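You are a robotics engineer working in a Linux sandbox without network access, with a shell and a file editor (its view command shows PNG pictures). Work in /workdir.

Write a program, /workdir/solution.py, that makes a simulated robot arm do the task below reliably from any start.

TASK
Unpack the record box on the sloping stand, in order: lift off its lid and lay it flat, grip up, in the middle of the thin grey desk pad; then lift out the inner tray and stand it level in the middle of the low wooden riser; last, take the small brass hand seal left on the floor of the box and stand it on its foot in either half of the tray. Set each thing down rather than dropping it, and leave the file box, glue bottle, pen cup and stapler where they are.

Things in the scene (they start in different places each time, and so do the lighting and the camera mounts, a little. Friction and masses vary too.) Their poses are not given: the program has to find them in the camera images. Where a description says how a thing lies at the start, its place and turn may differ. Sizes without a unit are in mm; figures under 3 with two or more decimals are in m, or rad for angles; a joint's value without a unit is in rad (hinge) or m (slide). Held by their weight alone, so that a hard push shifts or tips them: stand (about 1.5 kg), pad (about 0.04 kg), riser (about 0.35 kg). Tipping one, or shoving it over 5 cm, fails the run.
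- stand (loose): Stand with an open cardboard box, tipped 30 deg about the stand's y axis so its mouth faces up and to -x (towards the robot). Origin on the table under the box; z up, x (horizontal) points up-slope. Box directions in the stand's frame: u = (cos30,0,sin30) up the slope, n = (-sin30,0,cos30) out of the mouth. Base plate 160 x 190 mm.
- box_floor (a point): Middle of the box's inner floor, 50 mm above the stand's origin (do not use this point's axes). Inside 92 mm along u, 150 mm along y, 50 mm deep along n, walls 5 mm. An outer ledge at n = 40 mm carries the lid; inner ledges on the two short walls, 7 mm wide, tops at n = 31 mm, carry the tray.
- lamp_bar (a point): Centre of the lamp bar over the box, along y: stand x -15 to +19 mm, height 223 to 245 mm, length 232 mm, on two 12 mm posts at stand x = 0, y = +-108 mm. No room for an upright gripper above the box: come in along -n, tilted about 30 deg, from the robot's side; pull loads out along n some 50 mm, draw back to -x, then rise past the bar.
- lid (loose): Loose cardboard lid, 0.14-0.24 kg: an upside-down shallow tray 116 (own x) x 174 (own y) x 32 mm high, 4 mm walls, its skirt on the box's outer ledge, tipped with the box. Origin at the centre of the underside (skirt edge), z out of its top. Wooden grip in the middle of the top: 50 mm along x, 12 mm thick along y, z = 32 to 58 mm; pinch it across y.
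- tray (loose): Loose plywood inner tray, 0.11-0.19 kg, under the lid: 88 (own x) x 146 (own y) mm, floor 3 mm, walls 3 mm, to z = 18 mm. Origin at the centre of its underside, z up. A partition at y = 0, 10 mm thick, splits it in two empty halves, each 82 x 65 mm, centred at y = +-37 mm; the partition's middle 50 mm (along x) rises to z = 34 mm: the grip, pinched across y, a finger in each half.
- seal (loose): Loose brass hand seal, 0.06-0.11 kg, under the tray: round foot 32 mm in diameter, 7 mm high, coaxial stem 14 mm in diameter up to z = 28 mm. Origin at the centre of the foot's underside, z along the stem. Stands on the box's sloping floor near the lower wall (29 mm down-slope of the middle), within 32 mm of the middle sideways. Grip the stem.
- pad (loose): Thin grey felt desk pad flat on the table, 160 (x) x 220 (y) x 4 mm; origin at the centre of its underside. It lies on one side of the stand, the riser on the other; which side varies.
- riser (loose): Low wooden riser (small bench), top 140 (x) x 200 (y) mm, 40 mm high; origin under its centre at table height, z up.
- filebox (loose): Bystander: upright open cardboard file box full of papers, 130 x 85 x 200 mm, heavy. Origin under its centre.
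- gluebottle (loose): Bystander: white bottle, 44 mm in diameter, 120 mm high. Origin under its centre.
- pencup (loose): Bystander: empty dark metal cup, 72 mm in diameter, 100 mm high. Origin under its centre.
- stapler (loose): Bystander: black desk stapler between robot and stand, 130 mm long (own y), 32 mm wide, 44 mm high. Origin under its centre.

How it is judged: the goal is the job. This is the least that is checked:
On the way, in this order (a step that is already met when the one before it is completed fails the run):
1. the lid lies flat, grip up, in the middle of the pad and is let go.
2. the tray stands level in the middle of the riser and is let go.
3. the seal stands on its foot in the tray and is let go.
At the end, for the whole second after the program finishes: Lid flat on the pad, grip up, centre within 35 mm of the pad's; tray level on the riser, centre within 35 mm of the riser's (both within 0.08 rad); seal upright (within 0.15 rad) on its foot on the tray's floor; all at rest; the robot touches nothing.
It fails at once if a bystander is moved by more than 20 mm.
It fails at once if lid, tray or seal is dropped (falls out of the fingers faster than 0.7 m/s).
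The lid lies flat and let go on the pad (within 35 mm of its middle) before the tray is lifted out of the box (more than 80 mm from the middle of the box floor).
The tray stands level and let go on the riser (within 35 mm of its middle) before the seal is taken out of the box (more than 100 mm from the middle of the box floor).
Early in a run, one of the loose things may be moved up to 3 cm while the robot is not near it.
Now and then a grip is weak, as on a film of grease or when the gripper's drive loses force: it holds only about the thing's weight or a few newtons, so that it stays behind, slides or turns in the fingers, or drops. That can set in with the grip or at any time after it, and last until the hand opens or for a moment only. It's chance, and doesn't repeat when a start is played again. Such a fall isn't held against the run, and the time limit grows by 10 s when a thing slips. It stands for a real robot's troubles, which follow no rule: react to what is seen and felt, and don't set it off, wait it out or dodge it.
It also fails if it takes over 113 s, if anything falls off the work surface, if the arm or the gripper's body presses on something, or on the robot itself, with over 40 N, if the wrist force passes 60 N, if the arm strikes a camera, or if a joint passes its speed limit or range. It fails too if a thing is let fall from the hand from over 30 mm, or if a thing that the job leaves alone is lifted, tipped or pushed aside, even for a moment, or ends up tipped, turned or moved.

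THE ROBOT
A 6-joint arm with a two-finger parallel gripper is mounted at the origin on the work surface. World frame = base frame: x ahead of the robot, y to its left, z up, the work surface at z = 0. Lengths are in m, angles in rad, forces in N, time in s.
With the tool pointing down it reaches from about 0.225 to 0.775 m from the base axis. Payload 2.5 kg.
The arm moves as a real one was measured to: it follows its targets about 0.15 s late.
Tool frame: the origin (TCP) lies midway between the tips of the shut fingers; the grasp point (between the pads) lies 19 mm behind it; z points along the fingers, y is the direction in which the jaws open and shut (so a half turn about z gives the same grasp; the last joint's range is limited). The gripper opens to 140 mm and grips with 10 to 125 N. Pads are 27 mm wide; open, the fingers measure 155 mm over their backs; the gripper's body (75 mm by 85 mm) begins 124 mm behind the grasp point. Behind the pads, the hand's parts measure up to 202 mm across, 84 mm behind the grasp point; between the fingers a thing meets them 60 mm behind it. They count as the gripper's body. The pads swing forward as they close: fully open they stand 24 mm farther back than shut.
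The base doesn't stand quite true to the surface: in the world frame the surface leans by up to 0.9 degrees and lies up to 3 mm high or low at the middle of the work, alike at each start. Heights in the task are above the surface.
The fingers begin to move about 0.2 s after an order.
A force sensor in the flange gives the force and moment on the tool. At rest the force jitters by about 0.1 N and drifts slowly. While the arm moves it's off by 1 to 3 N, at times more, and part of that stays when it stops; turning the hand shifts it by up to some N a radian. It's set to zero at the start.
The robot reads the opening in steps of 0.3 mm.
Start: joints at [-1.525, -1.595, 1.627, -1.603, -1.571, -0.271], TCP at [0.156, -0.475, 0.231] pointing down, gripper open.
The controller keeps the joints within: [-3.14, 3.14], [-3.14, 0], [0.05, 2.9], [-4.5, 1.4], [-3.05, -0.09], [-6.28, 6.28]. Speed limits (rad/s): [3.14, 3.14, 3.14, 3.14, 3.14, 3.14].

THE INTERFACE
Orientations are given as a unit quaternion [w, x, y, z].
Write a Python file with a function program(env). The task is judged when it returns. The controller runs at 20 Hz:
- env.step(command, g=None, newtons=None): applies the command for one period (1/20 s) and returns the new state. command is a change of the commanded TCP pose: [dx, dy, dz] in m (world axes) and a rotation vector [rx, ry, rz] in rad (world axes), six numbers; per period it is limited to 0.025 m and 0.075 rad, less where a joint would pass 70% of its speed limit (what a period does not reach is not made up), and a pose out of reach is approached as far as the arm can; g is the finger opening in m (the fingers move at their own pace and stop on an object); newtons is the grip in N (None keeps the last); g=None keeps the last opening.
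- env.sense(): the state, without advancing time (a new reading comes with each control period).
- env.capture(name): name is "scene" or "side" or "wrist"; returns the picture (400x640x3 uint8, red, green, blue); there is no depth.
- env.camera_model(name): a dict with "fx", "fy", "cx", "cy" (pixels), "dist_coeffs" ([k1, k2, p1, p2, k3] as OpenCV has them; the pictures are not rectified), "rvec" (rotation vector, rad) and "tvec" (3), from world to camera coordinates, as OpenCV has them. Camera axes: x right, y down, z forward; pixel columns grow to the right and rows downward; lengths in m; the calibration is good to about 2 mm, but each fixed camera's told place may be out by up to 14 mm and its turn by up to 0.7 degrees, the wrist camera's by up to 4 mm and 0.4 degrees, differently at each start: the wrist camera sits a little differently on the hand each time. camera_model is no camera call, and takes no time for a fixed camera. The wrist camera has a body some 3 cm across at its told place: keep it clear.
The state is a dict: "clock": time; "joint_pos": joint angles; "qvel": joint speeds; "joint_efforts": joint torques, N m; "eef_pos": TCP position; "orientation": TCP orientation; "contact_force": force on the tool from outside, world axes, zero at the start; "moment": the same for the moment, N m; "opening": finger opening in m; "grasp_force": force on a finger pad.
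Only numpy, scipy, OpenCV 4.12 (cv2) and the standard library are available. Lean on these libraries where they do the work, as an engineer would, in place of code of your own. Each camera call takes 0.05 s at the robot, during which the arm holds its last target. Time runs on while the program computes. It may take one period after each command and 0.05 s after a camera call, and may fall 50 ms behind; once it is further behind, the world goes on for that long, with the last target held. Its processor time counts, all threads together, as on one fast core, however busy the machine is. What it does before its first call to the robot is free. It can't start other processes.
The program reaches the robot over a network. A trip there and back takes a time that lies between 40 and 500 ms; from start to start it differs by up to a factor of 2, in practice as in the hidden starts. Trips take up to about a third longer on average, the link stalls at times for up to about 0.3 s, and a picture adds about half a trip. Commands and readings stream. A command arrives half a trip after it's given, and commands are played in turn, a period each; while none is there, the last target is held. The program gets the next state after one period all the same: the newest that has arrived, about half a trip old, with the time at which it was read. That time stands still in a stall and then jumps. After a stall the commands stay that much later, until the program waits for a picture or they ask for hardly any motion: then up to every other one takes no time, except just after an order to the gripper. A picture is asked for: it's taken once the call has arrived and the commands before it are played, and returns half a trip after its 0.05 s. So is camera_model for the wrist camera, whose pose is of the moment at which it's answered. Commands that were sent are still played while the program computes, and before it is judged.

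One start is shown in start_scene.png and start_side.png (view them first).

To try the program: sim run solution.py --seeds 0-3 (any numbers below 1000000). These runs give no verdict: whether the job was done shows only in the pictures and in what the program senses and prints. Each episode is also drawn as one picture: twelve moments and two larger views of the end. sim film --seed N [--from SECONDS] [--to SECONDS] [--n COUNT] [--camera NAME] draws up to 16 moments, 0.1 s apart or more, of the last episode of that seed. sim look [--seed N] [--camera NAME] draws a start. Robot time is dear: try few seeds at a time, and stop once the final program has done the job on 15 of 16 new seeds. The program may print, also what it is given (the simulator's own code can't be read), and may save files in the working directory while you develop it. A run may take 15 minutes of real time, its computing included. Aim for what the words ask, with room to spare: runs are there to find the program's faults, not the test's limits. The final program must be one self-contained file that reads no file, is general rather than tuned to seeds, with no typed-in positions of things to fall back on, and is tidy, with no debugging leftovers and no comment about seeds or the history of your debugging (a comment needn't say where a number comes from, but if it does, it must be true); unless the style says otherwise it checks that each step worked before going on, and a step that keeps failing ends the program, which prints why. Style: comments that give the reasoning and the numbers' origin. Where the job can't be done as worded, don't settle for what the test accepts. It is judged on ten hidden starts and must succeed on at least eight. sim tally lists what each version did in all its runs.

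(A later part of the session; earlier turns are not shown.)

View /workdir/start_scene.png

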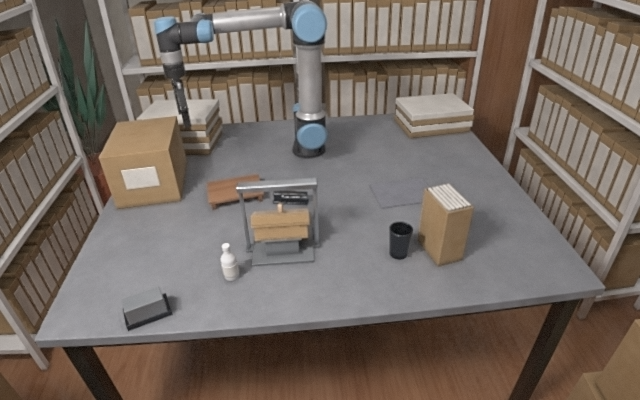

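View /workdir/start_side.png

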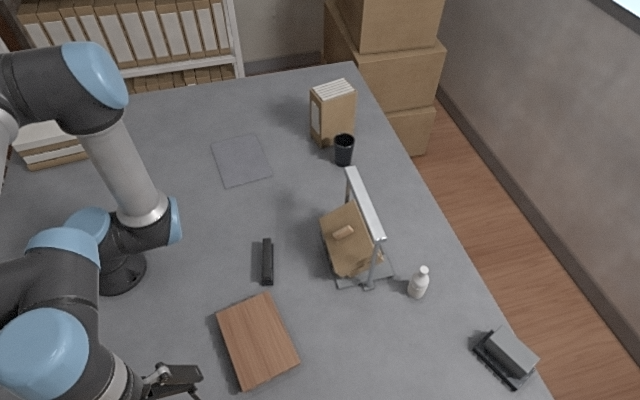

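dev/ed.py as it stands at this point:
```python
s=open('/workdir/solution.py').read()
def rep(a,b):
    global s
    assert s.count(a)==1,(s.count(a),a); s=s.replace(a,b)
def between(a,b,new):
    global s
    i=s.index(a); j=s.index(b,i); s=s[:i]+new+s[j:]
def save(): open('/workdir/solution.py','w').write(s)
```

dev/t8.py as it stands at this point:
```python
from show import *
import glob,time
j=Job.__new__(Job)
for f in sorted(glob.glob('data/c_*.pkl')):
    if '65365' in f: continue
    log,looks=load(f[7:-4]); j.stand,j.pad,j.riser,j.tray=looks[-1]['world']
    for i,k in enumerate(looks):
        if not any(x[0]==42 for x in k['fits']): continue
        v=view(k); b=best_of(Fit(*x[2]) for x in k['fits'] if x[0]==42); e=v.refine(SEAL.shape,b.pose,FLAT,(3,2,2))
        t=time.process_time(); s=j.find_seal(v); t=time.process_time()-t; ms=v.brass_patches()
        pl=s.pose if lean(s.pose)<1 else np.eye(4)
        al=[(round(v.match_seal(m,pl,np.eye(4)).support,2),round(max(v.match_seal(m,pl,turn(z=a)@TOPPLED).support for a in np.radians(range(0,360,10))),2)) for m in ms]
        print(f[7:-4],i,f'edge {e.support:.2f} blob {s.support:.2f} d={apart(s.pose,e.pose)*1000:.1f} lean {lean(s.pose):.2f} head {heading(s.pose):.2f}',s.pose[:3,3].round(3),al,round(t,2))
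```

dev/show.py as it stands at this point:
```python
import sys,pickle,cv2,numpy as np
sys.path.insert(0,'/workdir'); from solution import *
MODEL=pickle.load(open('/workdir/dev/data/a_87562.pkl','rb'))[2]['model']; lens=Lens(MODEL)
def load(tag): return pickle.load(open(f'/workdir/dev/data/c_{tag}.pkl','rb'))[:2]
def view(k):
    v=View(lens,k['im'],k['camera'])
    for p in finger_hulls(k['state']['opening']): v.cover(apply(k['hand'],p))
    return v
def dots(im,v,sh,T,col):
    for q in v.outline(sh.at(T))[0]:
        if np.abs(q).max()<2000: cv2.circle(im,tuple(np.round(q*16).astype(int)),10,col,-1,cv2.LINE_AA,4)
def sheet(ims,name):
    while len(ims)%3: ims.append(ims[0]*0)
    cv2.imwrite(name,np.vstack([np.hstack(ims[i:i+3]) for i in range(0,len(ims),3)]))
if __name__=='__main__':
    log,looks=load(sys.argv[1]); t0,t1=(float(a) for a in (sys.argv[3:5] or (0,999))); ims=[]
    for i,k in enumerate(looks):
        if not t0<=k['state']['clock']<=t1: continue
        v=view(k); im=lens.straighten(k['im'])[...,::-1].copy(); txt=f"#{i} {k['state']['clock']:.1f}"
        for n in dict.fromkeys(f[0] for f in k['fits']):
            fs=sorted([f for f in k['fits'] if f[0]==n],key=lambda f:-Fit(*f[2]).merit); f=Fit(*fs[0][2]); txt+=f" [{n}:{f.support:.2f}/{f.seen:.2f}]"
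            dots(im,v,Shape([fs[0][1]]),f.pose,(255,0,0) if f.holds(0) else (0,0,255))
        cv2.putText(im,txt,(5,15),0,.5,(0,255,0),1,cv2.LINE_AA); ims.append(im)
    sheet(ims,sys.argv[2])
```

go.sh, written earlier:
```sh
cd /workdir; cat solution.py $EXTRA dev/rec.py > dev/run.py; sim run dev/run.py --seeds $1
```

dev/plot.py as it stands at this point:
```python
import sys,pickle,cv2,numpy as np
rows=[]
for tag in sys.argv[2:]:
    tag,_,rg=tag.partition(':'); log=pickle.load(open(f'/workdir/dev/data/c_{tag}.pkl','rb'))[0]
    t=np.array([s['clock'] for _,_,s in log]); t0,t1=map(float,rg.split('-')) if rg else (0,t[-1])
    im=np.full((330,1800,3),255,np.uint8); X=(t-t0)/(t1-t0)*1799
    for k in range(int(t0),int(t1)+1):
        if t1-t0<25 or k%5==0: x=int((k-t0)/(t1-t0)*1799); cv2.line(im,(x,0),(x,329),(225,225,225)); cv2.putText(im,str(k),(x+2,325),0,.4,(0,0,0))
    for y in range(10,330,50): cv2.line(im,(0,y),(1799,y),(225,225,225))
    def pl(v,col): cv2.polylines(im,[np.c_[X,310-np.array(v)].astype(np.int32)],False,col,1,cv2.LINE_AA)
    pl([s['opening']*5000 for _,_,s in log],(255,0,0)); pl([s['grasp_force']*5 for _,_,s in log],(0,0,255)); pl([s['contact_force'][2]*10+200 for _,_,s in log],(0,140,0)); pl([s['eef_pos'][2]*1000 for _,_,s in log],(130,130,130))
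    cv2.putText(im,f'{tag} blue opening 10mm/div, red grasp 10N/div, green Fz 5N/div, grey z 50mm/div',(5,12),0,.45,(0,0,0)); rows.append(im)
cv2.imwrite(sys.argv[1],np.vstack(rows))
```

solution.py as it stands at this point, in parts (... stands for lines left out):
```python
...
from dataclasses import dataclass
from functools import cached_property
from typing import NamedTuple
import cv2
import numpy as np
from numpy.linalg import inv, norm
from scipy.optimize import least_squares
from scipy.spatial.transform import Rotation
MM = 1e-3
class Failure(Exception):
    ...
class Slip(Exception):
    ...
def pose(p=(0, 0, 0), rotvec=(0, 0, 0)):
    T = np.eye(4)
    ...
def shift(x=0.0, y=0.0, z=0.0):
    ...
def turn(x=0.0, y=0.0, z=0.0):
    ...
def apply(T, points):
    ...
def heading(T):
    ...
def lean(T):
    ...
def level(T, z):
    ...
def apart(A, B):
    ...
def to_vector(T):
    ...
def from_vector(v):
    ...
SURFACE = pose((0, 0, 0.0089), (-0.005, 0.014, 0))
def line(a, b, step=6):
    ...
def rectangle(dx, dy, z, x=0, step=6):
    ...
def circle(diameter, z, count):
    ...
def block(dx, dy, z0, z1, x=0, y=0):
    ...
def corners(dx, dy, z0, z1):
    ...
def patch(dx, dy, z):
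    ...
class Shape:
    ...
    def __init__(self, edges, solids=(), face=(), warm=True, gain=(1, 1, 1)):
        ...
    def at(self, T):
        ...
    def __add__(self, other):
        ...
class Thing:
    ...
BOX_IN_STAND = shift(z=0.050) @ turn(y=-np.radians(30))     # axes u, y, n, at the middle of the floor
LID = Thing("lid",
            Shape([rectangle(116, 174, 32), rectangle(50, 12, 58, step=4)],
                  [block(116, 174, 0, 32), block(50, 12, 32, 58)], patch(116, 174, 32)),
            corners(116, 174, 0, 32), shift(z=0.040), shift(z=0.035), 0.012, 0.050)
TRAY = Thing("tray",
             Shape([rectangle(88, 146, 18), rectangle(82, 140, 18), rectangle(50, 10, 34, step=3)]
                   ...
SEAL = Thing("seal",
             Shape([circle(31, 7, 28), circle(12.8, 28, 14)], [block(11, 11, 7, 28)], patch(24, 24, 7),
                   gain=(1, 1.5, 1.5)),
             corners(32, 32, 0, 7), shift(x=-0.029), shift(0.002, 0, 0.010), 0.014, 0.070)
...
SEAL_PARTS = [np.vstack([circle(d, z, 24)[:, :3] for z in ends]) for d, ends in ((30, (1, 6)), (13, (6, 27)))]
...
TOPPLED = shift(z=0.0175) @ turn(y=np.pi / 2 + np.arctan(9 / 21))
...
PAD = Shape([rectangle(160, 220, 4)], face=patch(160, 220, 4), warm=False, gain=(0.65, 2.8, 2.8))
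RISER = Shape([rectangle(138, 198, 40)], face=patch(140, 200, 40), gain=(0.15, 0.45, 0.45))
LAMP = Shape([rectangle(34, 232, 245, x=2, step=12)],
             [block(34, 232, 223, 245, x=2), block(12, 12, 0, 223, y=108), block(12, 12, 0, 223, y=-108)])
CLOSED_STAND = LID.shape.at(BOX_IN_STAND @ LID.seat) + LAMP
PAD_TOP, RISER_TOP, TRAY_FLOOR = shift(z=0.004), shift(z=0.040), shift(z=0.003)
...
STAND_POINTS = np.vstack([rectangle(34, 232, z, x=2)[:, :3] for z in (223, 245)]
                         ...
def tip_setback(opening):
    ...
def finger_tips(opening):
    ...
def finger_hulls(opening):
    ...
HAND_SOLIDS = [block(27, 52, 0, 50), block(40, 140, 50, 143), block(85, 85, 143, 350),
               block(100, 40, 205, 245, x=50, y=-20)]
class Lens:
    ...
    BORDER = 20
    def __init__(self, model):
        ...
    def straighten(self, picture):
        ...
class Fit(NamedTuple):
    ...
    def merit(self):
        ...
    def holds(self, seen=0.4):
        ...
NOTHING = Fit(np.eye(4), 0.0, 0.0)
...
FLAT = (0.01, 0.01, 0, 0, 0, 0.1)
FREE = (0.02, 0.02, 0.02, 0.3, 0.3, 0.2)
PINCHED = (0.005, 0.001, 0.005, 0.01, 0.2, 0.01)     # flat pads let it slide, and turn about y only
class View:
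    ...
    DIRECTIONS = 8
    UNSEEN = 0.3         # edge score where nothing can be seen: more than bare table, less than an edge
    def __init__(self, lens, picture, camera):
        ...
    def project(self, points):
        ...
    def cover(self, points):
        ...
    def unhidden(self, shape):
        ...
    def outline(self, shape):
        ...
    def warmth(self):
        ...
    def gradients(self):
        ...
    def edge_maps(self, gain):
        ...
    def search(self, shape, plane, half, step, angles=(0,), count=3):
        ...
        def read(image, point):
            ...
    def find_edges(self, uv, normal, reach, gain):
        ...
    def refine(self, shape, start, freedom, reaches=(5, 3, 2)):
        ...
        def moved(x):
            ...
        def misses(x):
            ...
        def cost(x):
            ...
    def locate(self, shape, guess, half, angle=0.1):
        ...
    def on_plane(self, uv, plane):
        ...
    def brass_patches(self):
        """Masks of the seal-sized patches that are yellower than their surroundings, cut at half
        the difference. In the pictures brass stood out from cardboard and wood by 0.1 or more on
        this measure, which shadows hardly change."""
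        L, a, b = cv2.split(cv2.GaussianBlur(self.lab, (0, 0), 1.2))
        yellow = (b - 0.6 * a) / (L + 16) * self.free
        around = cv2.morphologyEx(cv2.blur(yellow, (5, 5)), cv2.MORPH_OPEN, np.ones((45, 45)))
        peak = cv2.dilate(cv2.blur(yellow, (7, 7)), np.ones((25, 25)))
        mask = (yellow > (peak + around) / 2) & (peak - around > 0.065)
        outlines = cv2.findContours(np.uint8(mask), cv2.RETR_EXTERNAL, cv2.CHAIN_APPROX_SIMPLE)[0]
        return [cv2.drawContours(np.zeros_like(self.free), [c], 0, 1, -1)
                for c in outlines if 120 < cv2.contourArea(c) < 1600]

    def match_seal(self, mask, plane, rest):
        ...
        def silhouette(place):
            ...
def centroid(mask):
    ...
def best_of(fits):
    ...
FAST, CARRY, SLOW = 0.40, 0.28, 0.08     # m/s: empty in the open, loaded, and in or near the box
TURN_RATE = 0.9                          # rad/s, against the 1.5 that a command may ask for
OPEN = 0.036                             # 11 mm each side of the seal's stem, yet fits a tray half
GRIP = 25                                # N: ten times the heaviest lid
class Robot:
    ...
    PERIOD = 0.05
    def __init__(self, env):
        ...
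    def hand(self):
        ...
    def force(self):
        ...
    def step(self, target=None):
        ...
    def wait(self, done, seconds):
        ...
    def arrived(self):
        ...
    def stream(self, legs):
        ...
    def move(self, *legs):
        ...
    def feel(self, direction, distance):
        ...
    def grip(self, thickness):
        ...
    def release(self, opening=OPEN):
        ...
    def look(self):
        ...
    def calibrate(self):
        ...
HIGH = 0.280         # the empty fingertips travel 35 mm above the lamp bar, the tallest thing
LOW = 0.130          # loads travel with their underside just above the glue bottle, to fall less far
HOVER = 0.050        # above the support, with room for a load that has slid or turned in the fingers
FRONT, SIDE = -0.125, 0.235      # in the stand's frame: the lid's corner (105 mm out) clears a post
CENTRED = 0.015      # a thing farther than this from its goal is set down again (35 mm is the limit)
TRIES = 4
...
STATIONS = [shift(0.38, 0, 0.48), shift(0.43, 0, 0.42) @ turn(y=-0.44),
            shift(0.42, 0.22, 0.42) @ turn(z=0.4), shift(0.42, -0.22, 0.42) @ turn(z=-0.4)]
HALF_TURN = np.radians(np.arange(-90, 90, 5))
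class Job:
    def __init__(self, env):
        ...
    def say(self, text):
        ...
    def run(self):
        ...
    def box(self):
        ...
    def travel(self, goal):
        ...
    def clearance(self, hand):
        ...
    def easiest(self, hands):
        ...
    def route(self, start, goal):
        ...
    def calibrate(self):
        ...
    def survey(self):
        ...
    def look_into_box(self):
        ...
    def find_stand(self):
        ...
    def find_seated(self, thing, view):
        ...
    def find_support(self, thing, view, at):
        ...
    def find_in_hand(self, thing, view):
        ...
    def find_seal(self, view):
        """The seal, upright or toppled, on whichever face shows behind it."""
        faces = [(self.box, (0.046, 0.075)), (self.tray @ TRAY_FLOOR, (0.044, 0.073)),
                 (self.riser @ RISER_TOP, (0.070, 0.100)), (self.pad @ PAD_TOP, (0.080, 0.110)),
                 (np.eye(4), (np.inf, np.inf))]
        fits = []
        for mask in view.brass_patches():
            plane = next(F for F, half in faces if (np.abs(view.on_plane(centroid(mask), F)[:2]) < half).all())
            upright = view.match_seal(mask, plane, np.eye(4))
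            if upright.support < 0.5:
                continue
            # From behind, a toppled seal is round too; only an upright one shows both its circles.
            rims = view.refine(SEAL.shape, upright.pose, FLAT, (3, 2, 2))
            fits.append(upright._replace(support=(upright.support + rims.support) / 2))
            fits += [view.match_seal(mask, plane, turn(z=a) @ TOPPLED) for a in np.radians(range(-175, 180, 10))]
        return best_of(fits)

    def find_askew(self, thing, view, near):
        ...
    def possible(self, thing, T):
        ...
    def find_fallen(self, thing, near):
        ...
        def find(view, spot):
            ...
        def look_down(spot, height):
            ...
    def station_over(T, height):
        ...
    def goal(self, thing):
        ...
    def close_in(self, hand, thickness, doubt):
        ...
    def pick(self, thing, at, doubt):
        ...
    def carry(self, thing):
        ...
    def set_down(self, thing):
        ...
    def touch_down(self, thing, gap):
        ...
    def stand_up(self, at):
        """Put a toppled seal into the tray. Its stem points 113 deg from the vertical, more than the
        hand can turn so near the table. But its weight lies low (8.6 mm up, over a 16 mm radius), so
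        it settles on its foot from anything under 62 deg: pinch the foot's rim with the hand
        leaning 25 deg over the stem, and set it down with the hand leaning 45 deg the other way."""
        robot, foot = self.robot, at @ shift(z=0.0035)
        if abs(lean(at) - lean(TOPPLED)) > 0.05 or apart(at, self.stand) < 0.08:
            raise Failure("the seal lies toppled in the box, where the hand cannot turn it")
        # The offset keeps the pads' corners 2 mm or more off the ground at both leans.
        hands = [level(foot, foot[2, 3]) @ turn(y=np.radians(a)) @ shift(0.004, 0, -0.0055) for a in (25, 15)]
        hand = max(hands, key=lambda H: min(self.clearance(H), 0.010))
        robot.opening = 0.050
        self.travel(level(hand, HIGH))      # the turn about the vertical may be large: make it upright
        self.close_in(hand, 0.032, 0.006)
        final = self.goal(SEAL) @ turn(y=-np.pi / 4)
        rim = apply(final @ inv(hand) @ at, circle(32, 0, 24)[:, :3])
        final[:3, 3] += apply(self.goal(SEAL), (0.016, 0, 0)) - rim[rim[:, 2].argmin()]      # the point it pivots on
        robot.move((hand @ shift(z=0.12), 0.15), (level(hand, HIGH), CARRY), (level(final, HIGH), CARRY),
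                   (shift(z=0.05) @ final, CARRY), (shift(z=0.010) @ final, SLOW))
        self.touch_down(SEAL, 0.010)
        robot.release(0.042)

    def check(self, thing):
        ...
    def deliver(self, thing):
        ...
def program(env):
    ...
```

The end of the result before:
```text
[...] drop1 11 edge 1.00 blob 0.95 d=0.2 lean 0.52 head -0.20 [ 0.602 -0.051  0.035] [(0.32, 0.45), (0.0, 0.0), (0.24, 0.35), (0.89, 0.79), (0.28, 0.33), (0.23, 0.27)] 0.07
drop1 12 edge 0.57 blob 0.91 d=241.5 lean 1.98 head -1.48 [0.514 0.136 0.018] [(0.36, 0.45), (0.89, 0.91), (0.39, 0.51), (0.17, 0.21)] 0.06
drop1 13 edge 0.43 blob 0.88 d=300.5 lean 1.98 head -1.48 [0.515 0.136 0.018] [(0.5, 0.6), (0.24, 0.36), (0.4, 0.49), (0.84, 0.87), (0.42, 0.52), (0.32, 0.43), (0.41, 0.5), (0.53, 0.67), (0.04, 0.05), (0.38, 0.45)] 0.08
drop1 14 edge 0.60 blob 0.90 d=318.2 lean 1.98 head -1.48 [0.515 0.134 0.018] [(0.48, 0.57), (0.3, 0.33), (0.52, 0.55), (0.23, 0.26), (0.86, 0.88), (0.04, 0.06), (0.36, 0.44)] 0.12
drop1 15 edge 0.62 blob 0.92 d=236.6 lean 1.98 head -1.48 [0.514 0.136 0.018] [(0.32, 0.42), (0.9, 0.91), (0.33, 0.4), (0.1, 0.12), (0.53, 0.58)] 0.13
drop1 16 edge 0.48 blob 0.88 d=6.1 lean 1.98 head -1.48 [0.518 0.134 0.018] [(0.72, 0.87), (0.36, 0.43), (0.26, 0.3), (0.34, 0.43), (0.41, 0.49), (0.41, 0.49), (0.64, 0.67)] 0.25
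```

```bash
cd /workdir; python3 - <<'E'
import sys; sys.path.insert(0,'/workdir/dev')
from ed import *
rep('''        return [cv2.drawContours(np.zeros_like(self.free), [c], 0, 1, -1)
                for c in outlines if 120 < cv2.contourArea(c) < 1600]
''','''        masks = [cv2.drawContours(np.zeros_like(self.free), [c], 0, 1, -1)
                 for c in outlines if 120 < cv2.contourArea(c) < 1600]

        def isolated(mask):      # unlike a corner of a carton, it stands out on all sides
            ring = cv2.dilate(mask, np.ones((11, 11))) > cv2.dilate(mask, np.ones((5, 5)))
            return np.median(yellow[mask > 0]) > np.percentile(yellow[ring], 90) + 0.045

        return list(filter(isolated, masks))
''')
rep('''            if upright.support < 0.5:
                continue
''','')
save()
E
cd dev; python3 t8.py; cd ..;  echo "PLAN={'seal':2.2}" > dev/plan.py; EXTRA="dev/plan.py dev/drop.py" bash dev/go.sh 8-9
```

```text
19094 9 edge 1.00 blob 0.89 d=1.1 lean 0.52 head -0.51 [0.632 0.01  0.035] [(0.8, 0.76), (0.26, 0.31)] 0.11
19094 10 edge 1.00 blob 0.97 d=0.5 lean 0.00 head -0.02 [ 0.515 -0.231  0.043] [(0.95, 0.74)] 0.06
21635 12 edge 0.93 blob 0.95 d=0.3 lean 0.52 head 0.57 [0.456 0.118 0.035] [(0.91, 0.77)] 0.06
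21635 13 edge 0.90 blob 0.91 d=1.1 lean 0.00 head 0.17 [0.528 0.377 0.043] [(0.93, 0.75), (0.07, 0.07), (0.46, 0.52)] 0.21
42051 11 edge 0.95 blob 0.92 d=0.6 lean 0.52 head -0.01 [ 0.596 -0.044  0.037] [(0.88, 0.76), (0.24, 0.29)] 0.11
42051 12 edge 1.00 blob 0.94 d=1.0 lean 0.00 head -0.09 [ 0.339 -0.231  0.043] [(0.87, 0.75)] 0.06
42943 10 edge 1.00 blob 0.91 d=0.3 lean 0.52 head -0.12 [ 0.674 -0.006  0.037] [(0.3, 0.37), (0.68, 0.64), (0.81, 0.76)] 0.2
42943 11 edge 0.93 blob 0.95 d=0.6 lean 0.00 head -0.16 [0.57  0.247 0.043] [(0.51, 0.56), (0.96, 0.74)] 0.11
42943 12 edge 0.93 blob 0.95 d=0.7 lean 0.00 head -0.16 [0.57  0.248 0.043] [(0.97, 0.73), (0.17, 0.21)] 0.11
64682 8 edge 1.00 blob 0.91 d=0.9 lean 0.52 head -0.25 [0.462 0.168 0.035] [(0.36, 0.44), (0.82, 0.75), (0.21, 0.24), (0.2, 0.23)] 0.22
64682 9 edge 0.98 blob 0.96 d=0.9 lean 0.00 head -0.19 [ 0.555 -0.331  0.043] [(0.95, 0.74)] 0.06
67892 8 edge 0.90 blob 0.91 d=0.6 lean 0.52 head 0.02 [ 0.518 -0.032  0.036] [(0.45, 0.59), (0.83, 0.79), (0.22, 0.27), (0.2, 0.23)] 0.21
67892 9 edge 0.88 blob 0.91 d=0.7 lean 0.00 head -0.10 [0.376 0.321 0.043] [(0.91, 0.75), (0.24, 0.32)] 0.11
73919 8 edge 1.00 blob 0.91 d=0.1 lean 0.52 head -0.14 [0.556 0.125 0.035] [(0.81, 0.75), (0.27, 0.34), (0.24, 0.29)] 0.17
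73919 9 edge 0.86 blob 0.90 d=0.9 lean 0.00 head -0.19 [ 0.49  -0.401  0.043] [(0.92, 0.76)] 0.06
81781 8 edge 0.95 blob 0.93 d=0.9 lean 0.52 head 0.08 [0.458 0.027 0.037] [(0.9, 0.75), (0.31, 0.37), (0.22, 0.26)] 0.16
81781 9 edge 1.00 blob 0.95 d=0.6 lean 0.00 head 0.05 [ 0.505 -0.366  0.043] [(0.91, 0.75)] 0.07
88645 9 edge 1.00 blob 0.94 d=0.3 lean 0.52 head -0.22 [0.624 0.078 0.035] [(0.36, 0.42), (0.89, 0.76), (0.22, 0.26), (0.24, 0.29), (0.26, 0.3)] 0.29
88645 10 edge 0.93 blob 0.89 d=0.6 lean 0.00 head 0.09 [0.627 0.343 0.043] [(0.85, 0.75), (0.22, 0.27)] 0.11
drop1 11 edge 1.00 blob 0.95 d=0.2 lean 0.52 head -0.20 [ 0.602 -0.051  0.035] [(0.89, 0.79), (0.28, 0.33), (0.23, 0.27)] 0.17
drop1 12 edge 0.57 blob 0.91 d=241.5 lean 1.98 head -1.48 [0.514 0.136 0.018] [(0.36, 0.45), (0.89, 0.91), (0.39, 0.51), (0.17, 0.21)] 0.28
drop1 13 edge 0.43 blob 0.88 d=300.5 lean 1.98 head -1.48 [0.515 0.136 0.018] [(0.4, 0.49), (0.84, 0.87), (0.04, 0.05), (0.38, 0.45)] 0.27
drop1 14 edge 0.60 blob 0.90 d=318.2 lean 1.98 head -1.48 [0.515 0.134 0.018] [(0.48, 0.57), (0.23, 0.26), (0.86, 0.88), (0.36, 0.44)] 0.22
drop1 15 edge 0.62 blob 0.92 d=236.6 lean 1.98 head -1.48 [0.514 0.136 0.018] [(0.32, 0.42), (0.9, 0.91)] 0.12
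drop1 16 edge 0.48 blob 0.88 d=6.1 lean 1.98 head -1.48 [0.518 0.134 0.018] [(0.72, 0.87)] 0.07
seed 8: stopped at 0.40 s: the program stopped with an error, or used up its computing time (0.4 s)
  peaks (forces smoothed over 0.04 s; joint_speed as a share of its limit): {'wrist_N': 0.02, 'joint_speed': 0.0}
  printed:
    Traceback (most recent call last):
      File "/workdir/dev/run.py", line 985, in program
        try: _program(env)
             ~~~~~~~~^^^^^
      File "/workdir/dev/run.py", line 944, in program
        job.run()
        ~~~~~~~^^
      File "/workdir/dev/run.py", line 612, in run
        self.calibrate()
        ~~~~~~~~~~~~~~^^
      File "/workdir/dev/run.py", line 660, in calibrate
        robot.move(*legs, (station, FAST))
        ~~~~~~~~~~^^^^^^^^^^^^^^^^^^^^^^^^
      File "/workdir/dev/run.py", line 531, in move
        self.stream(legs)
        ~~~~~~~~~~~^^^^^^
      File "/workdir/dev/run.py", line 523, in stream
        self.step(from_vector(v))
        ~~~~~~~~~^^^^^^^^^^^^^^^^
      File "/workdir/dev/run.py", line 966, in _s
        try: _step(self,target)
             ~~~~~^^^^^^^^^^^^^
      File "/workdir/dev/run.py", line 954, in _drop
        th=self.load
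           ^^^^^^^^^
    AttributeError: 'Robot' object has no attribute 'load'
    tag 67892
seed 9: stopped at 0.35 s: the program stopped with an error, or used up its computing time (0.35 s)
  peaks (forces smoothed over 0.04 s; joint_speed as a share of its limit): {'wrist_N': 0.02, 'joint_speed': 0.0}
  printed:
    Traceback (most recent call last):
      File "/workdir/dev/run.py", line 985, in program
        try: _program(env)
             ~~~~~~~~^^^^^
      File "/workdir/dev/run.py", line 944, in program
        job.run()
        ~~~~~~~^^
      File "/workdir/dev/run.py", line 612, in run
        self.calibrate()
        ~~~~~~~~~~~~~~^^
      File "/workdir/dev/run.py", line 660, in calibrate
        robot.move(*legs, (station, FAST))
        ~~~~~~~~~~^^^^^^^^^^^^^^^^^^^^^^^^
      File "/workdir/dev/run.py", line 531, in move
        self.stream(legs)
        ~~~~~~~~~~~^^^^^^
      File "/workdir/dev/run.py", line 523, in stream
        self.step(from_vector(v))
        ~~~~~~~~~^^^^^^^^^^^^^^^^
      File "/workdir/dev/run.py", line 966, in _s
        try: _step(self,target)
             ~~~~~^^^^^^^^^^^^^
      File "/workdir/dev/run.py", line 954, in _drop
        th=self.load
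           ^^^^^^^^^
    AttributeError: 'Robot' object has no attribute 'load'
    tag 65365
2 run
```

```bash
cd /workdir; wc -l solution.py; grep -c "def " solution.py; grep "def " solution.py | sort | uniq -d; cat > dev/drop.py <<'E'

_D={'plan':dict(PLAN),'t':None}
_st0=Robot.step
def _drop(self,target=None):
    name={.012:'lid',.010:'tray',.014:'seal'}.get(self.gripped)
    if name in _D['plan']:
        _D['t']=(_D['t'] or 0)+1
        t,k=_D['plan'][name] if isinstance(_D['plan'][name],tuple) else (_D['plan'][name],7)
        n=round(t*20)
        if _D['t']==n: self.opening=self.gripped+(.001 if k>3 else -.0002); print('   [test] letting go of',name,self.hand[:3,3].round(3))
        if _D['t']==n+k: self.opening=0.; del _D['plan'][name]; _D['t']=None
    _st0(self,target)
Robot.step=_drop
E
echo "PLAN={'seal':2.2}" > dev/plan.py; EXTRA="dev/plan.py dev/drop.py" bash dev/go.sh 9-10
```

```text
947 solution.py
94
    def __init__(self, env):
    def calibrate(self):
seed 9: ran (69.38 s, 3.01 s of it while the program computed)
  peaks (forces smoothed over 0.04 s; joint_speed as a share of its limit): {'wrist_N': 12.75, 'joint_speed': 0.68}
  printed:
    tag 65365
      5.2 s  stand at [ 0.625 -0.077], turned -0.20
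      5.2 s  riser at [0.518 0.374], turned 0.18
      5.2 s  pad at [ 0.363 -0.241], turned 0.11
     16.6 s  lid touches +1.1 mm from the expected height
     19.2 s  lid is in place, 0 mm from the middle
     31.1 s  tray touches +1.1 mm from the expected height
     33.7 s  tray is in place, 1 mm from the middle
       [test] letting go of seal [0.51  0.031 0.14 ]
     42.8 s  the seal slipped out of the fingers
     47.0 s  seal lies at [0.439 0.196 0.017], leaning 1.98
     64.6 s  seal touches -2.7 mm from the expected height
     67.7 s  seal is in place, 2 mm from the middle
     67.7 s  done
seed 10: ran (70.76 s, 2.7 s of it while the program computed)
  peaks (forces smoothed over 0.04 s; joint_speed as a share of its limit): {'wrist_N': 21.35, 'joint_speed': 0.49}
  printed:
    tag 11001
      5.4 s  stand at [ 0.638 -0.12 ], turned -0.58
      5.4 s  riser at [ 0.369 -0.212], turned 0.17
      5.4 s  pad at [0.516 0.421], turned 0.15
     18.5 s  lid touches +0.4 mm from the expected height
     21.2 s  lid is in place, 2 mm from the middle
     34.0 s  tray touches +0.1 mm from the expected height
     37.0 s  tray is in place, 1 mm from the middle
       [test] letting go of seal [ 0.505 -0.072  0.14 ]
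     46.4 s  the seal slipped out of the fingers
     49.0 s  seal lies at [ 0.368 -0.195  0.061], leaning 1.98
     65.9 s  seal touches -2.4 mm from the expected height
     69.1 s  seal is in place, 3 mm from the middle
     69.1 s  done
seed 9 drawn, picture: /workdir/pics/film_29_9.png
seed 10 drawn, picture: /workdir/pics/film_29_10.png
2 run
```

```bash
cd /workdir; sim film --seed 10 --from 50 --to 68 --n 16 --camera side; python3 dev/show.py 11001 m1.png 46 80; python3 dev/plot.py m2.png 11001:45-69 65365:42-68
```

View /workdir/pics/film_29_9.png

View /workdir/m1.png

View /workdir/m2.png

```text
picture: /workdir/pics/part_1_10.png
```

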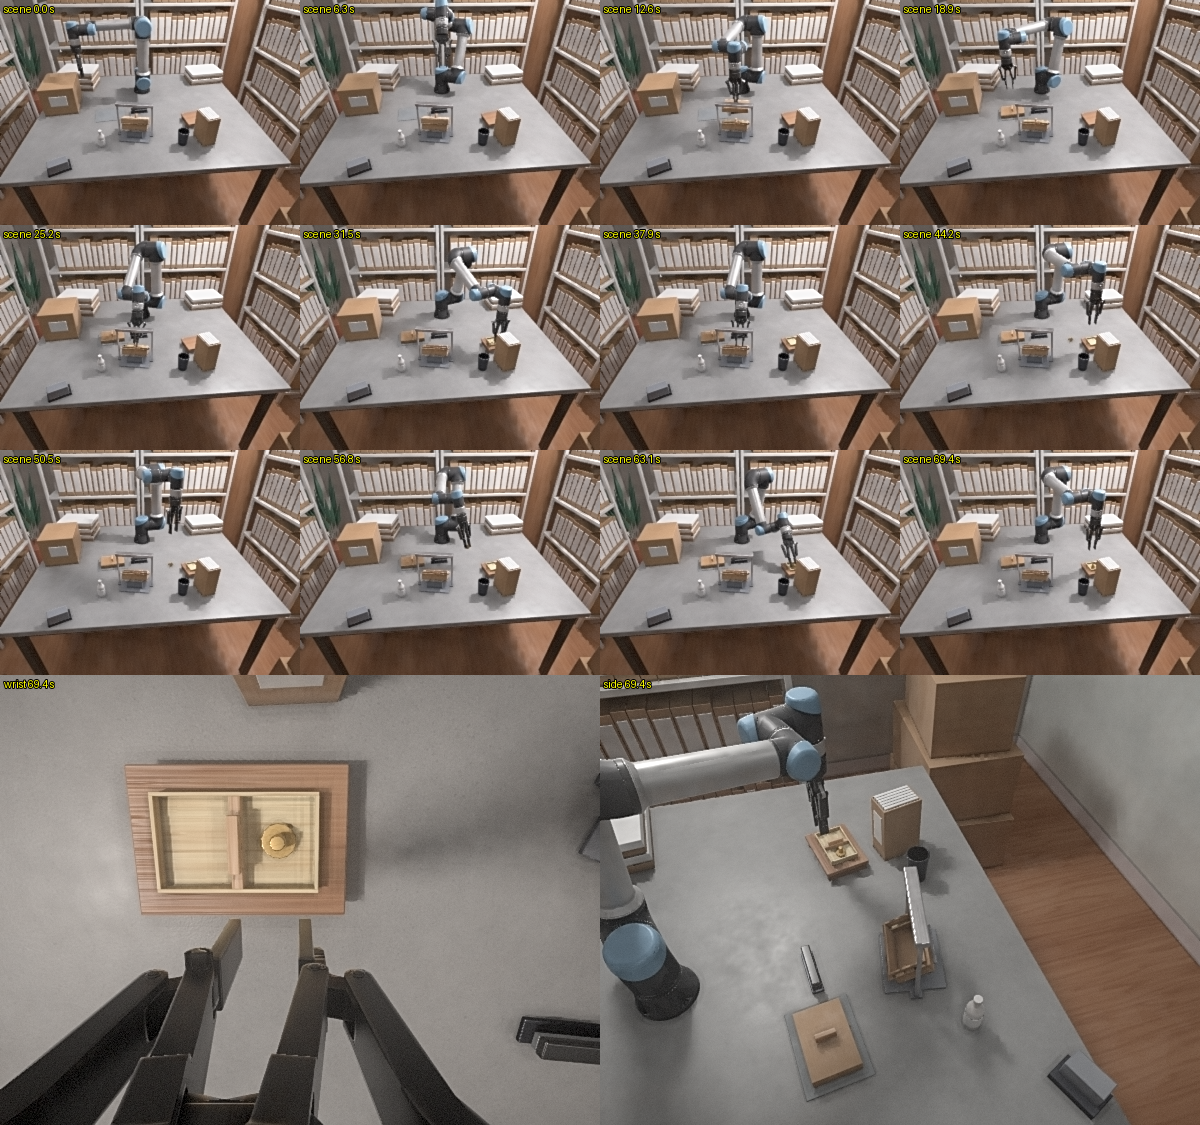

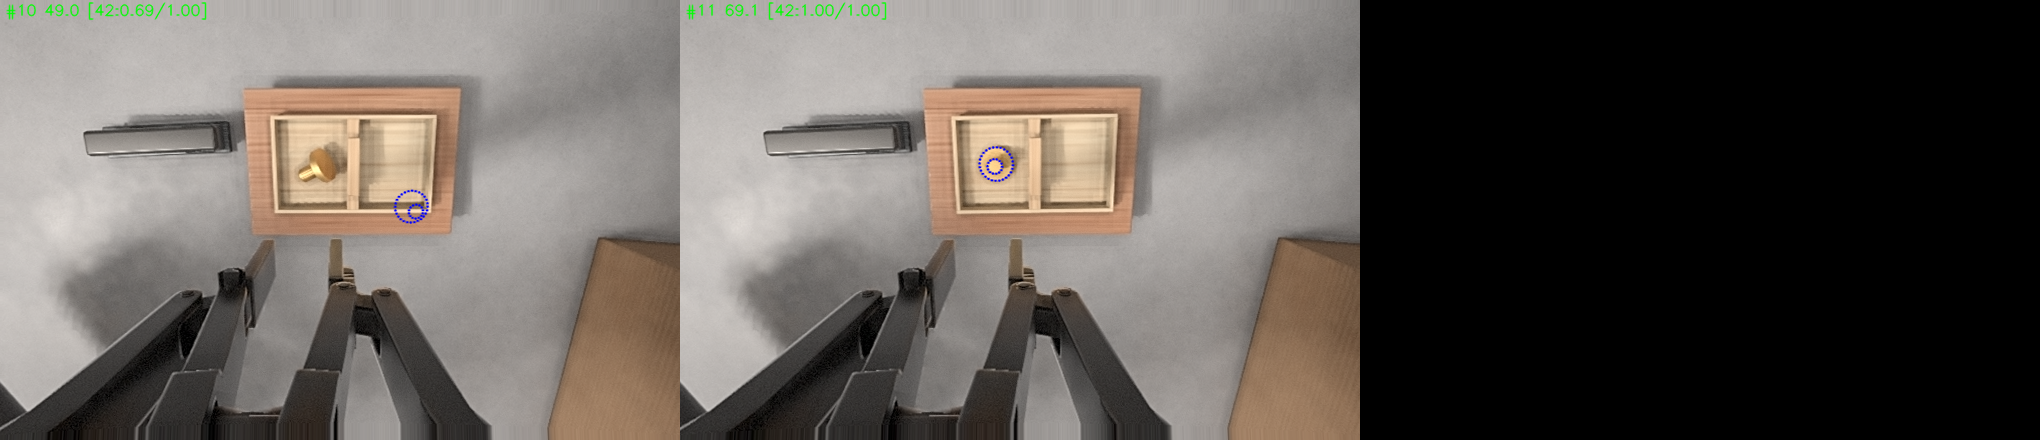

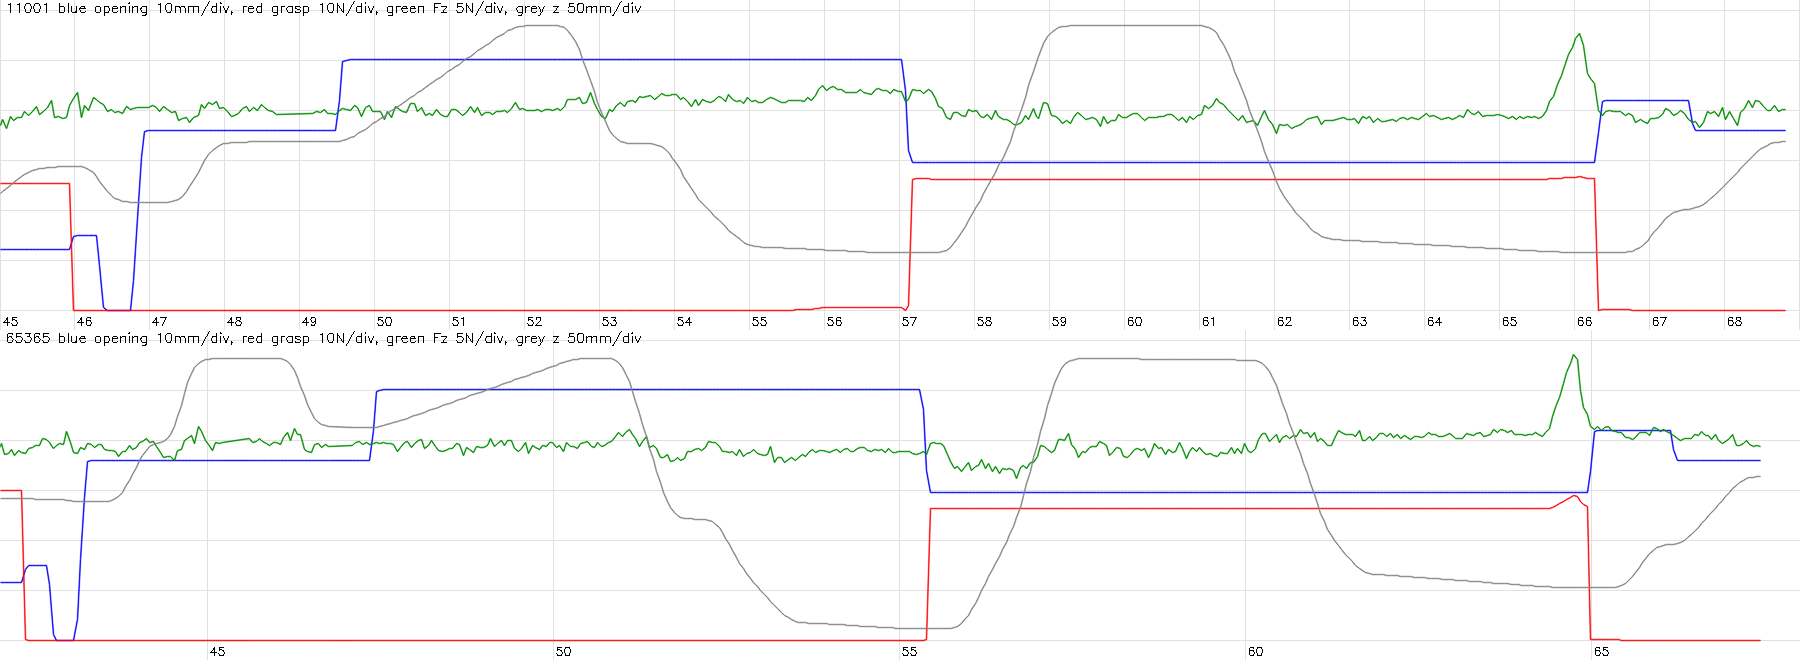

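```bash
cd /workdir; python3 - <<'E'
import sys; sys.path.insert(0,'/workdir/dev')
from ed import *
rep("        self.close_in(hand, 0.032, 0.006)\n","        self.close_in(hand, 0.032, 0.025 if apart(at, self.tray) < 0.1 else 0.006)      # mind the tray's walls\n")
save()
E
echo "PLAN={'lid':.55,'tray':.55,'seal':.6}" > dev/plan.py; EXTRA="dev/plan.py dev/drop.py" bash dev/go.sh 11; echo "PLAN={'lid':.9,'tray':.9,'seal':1.0}" > dev/plan.py; EXTRA="dev/plan.py dev/drop.py" bash dev/go.sh 12;  echo "PLAN={'lid':1.3,'tray':1.3,'seal':1.5}" > dev/plan.py; EXTRA="dev/plan.py dev/drop.py" bash dev/go.sh 8
```

```text
seed 11: ran (78.63 s, 3.3 s of it while the program computed)
  peaks (forces smoothed over 0.04 s; joint_speed as a share of its limit): {'wrist_N': 16.83, 'joint_speed': 0.61}
  printed:
    tag 95653
      3.1 s  stand at [0.462 0.115], turned -0.08
      3.1 s  riser at [ 0.408 -0.28 ], turned -0.02
      3.1 s  pad at [0.371 0.38 ], turned -0.01
       [test] letting go of lid [0.42  0.121 0.117]
     10.4 s  the lid slipped out of the fingers
     13.1 s  lid lies at [0.412 0.122 0.073], leaning 0.64
     23.9 s  lid touches -0.8 mm from the expected height
     26.5 s  lid is in place, 1 mm from the middle
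       [test] letting go of tray [0.436 0.12  0.086]
     33.9 s  the tray slipped out of the fingers
     36.6 s  tray lies at [0.414 0.121 0.074], leaning 0.22
     48.4 s  tray touches +0.1 mm from the expected height
     51.2 s  tray is in place, 2 mm from the middle
       [test] letting go of seal [0.427 0.106 0.048]
     58.8 s  the seal slipped out of the fingers
     61.3 s  seal lies at [0.431 0.102 0.035], leaning 0.52
     74.5 s  seal touches +0.2 mm from the expected height
     77.0 s  seal is in place, 2 mm from the middle
     77.0 s  done
seed 11 drawn, picture: /workdir/pics/film_30_11.png
1 run
seed 12: ran (22.24 s, 1.72 s of it while the program computed)
  peaks (forces smoothed over 0.04 s; joint_speed as a share of its limit): {'wrist_N': 2.78, 'joint_speed': 0.68}
  printed:
    tag 66611
      3.0 s  stand at [0.562 0.054], turned 0.16
      3.0 s  riser at [ 0.42  -0.376], turned 0.14
      3.0 s  pad at [0.589 0.341], turned -0.13
       [test] letting go of lid [0.506 0.047 0.141]
     10.6 s  the lid slipped out of the fingers
     13.5 s  lid lies at [0.496 0.048 0.063], leaning 0.90
     20.8 s  stopped: the arm does not reach [0.392 0.027 0.16 ]
seed 12 drawn, picture: /workdir/pics/film_31_12.png
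1 run
seed 8: ran (31.67 s, 3.15 s of it while the program computed)
  peaks (forces smoothed over 0.04 s; joint_speed as a share of its limit): {'wrist_N': 4.44, 'joint_speed': 0.38}
  printed:
    tag 67892
      3.1 s  stand at [ 0.543 -0.014], turned 0.02
      3.1 s  riser at [0.386 0.355], turned -0.10
      3.1 s  pad at [ 0.507 -0.318], turned 0.04
       [test] letting go of lid [ 0.468 -0.014  0.157]
     11.4 s  the lid slipped out of the fingers
     14.9 s  lid lies at [ 0.515 -0.007  0.081], leaning 0.52
     19.1 s  the lid slipped out of the fingers
     21.5 s  lid lies at [ 0.515 -0.005  0.09 ], leaning 0.48
     26.9 s  the lid slipped out of the fingers
     29.4 s  lid lies at [ 0.518 -0.004  0.08 ], leaning 0.09
     29.4 s  stopped: there is no room for the hand where the thing lies
seed 8 drawn, picture: /workdir/pics/film_32_8.png
1 run
```

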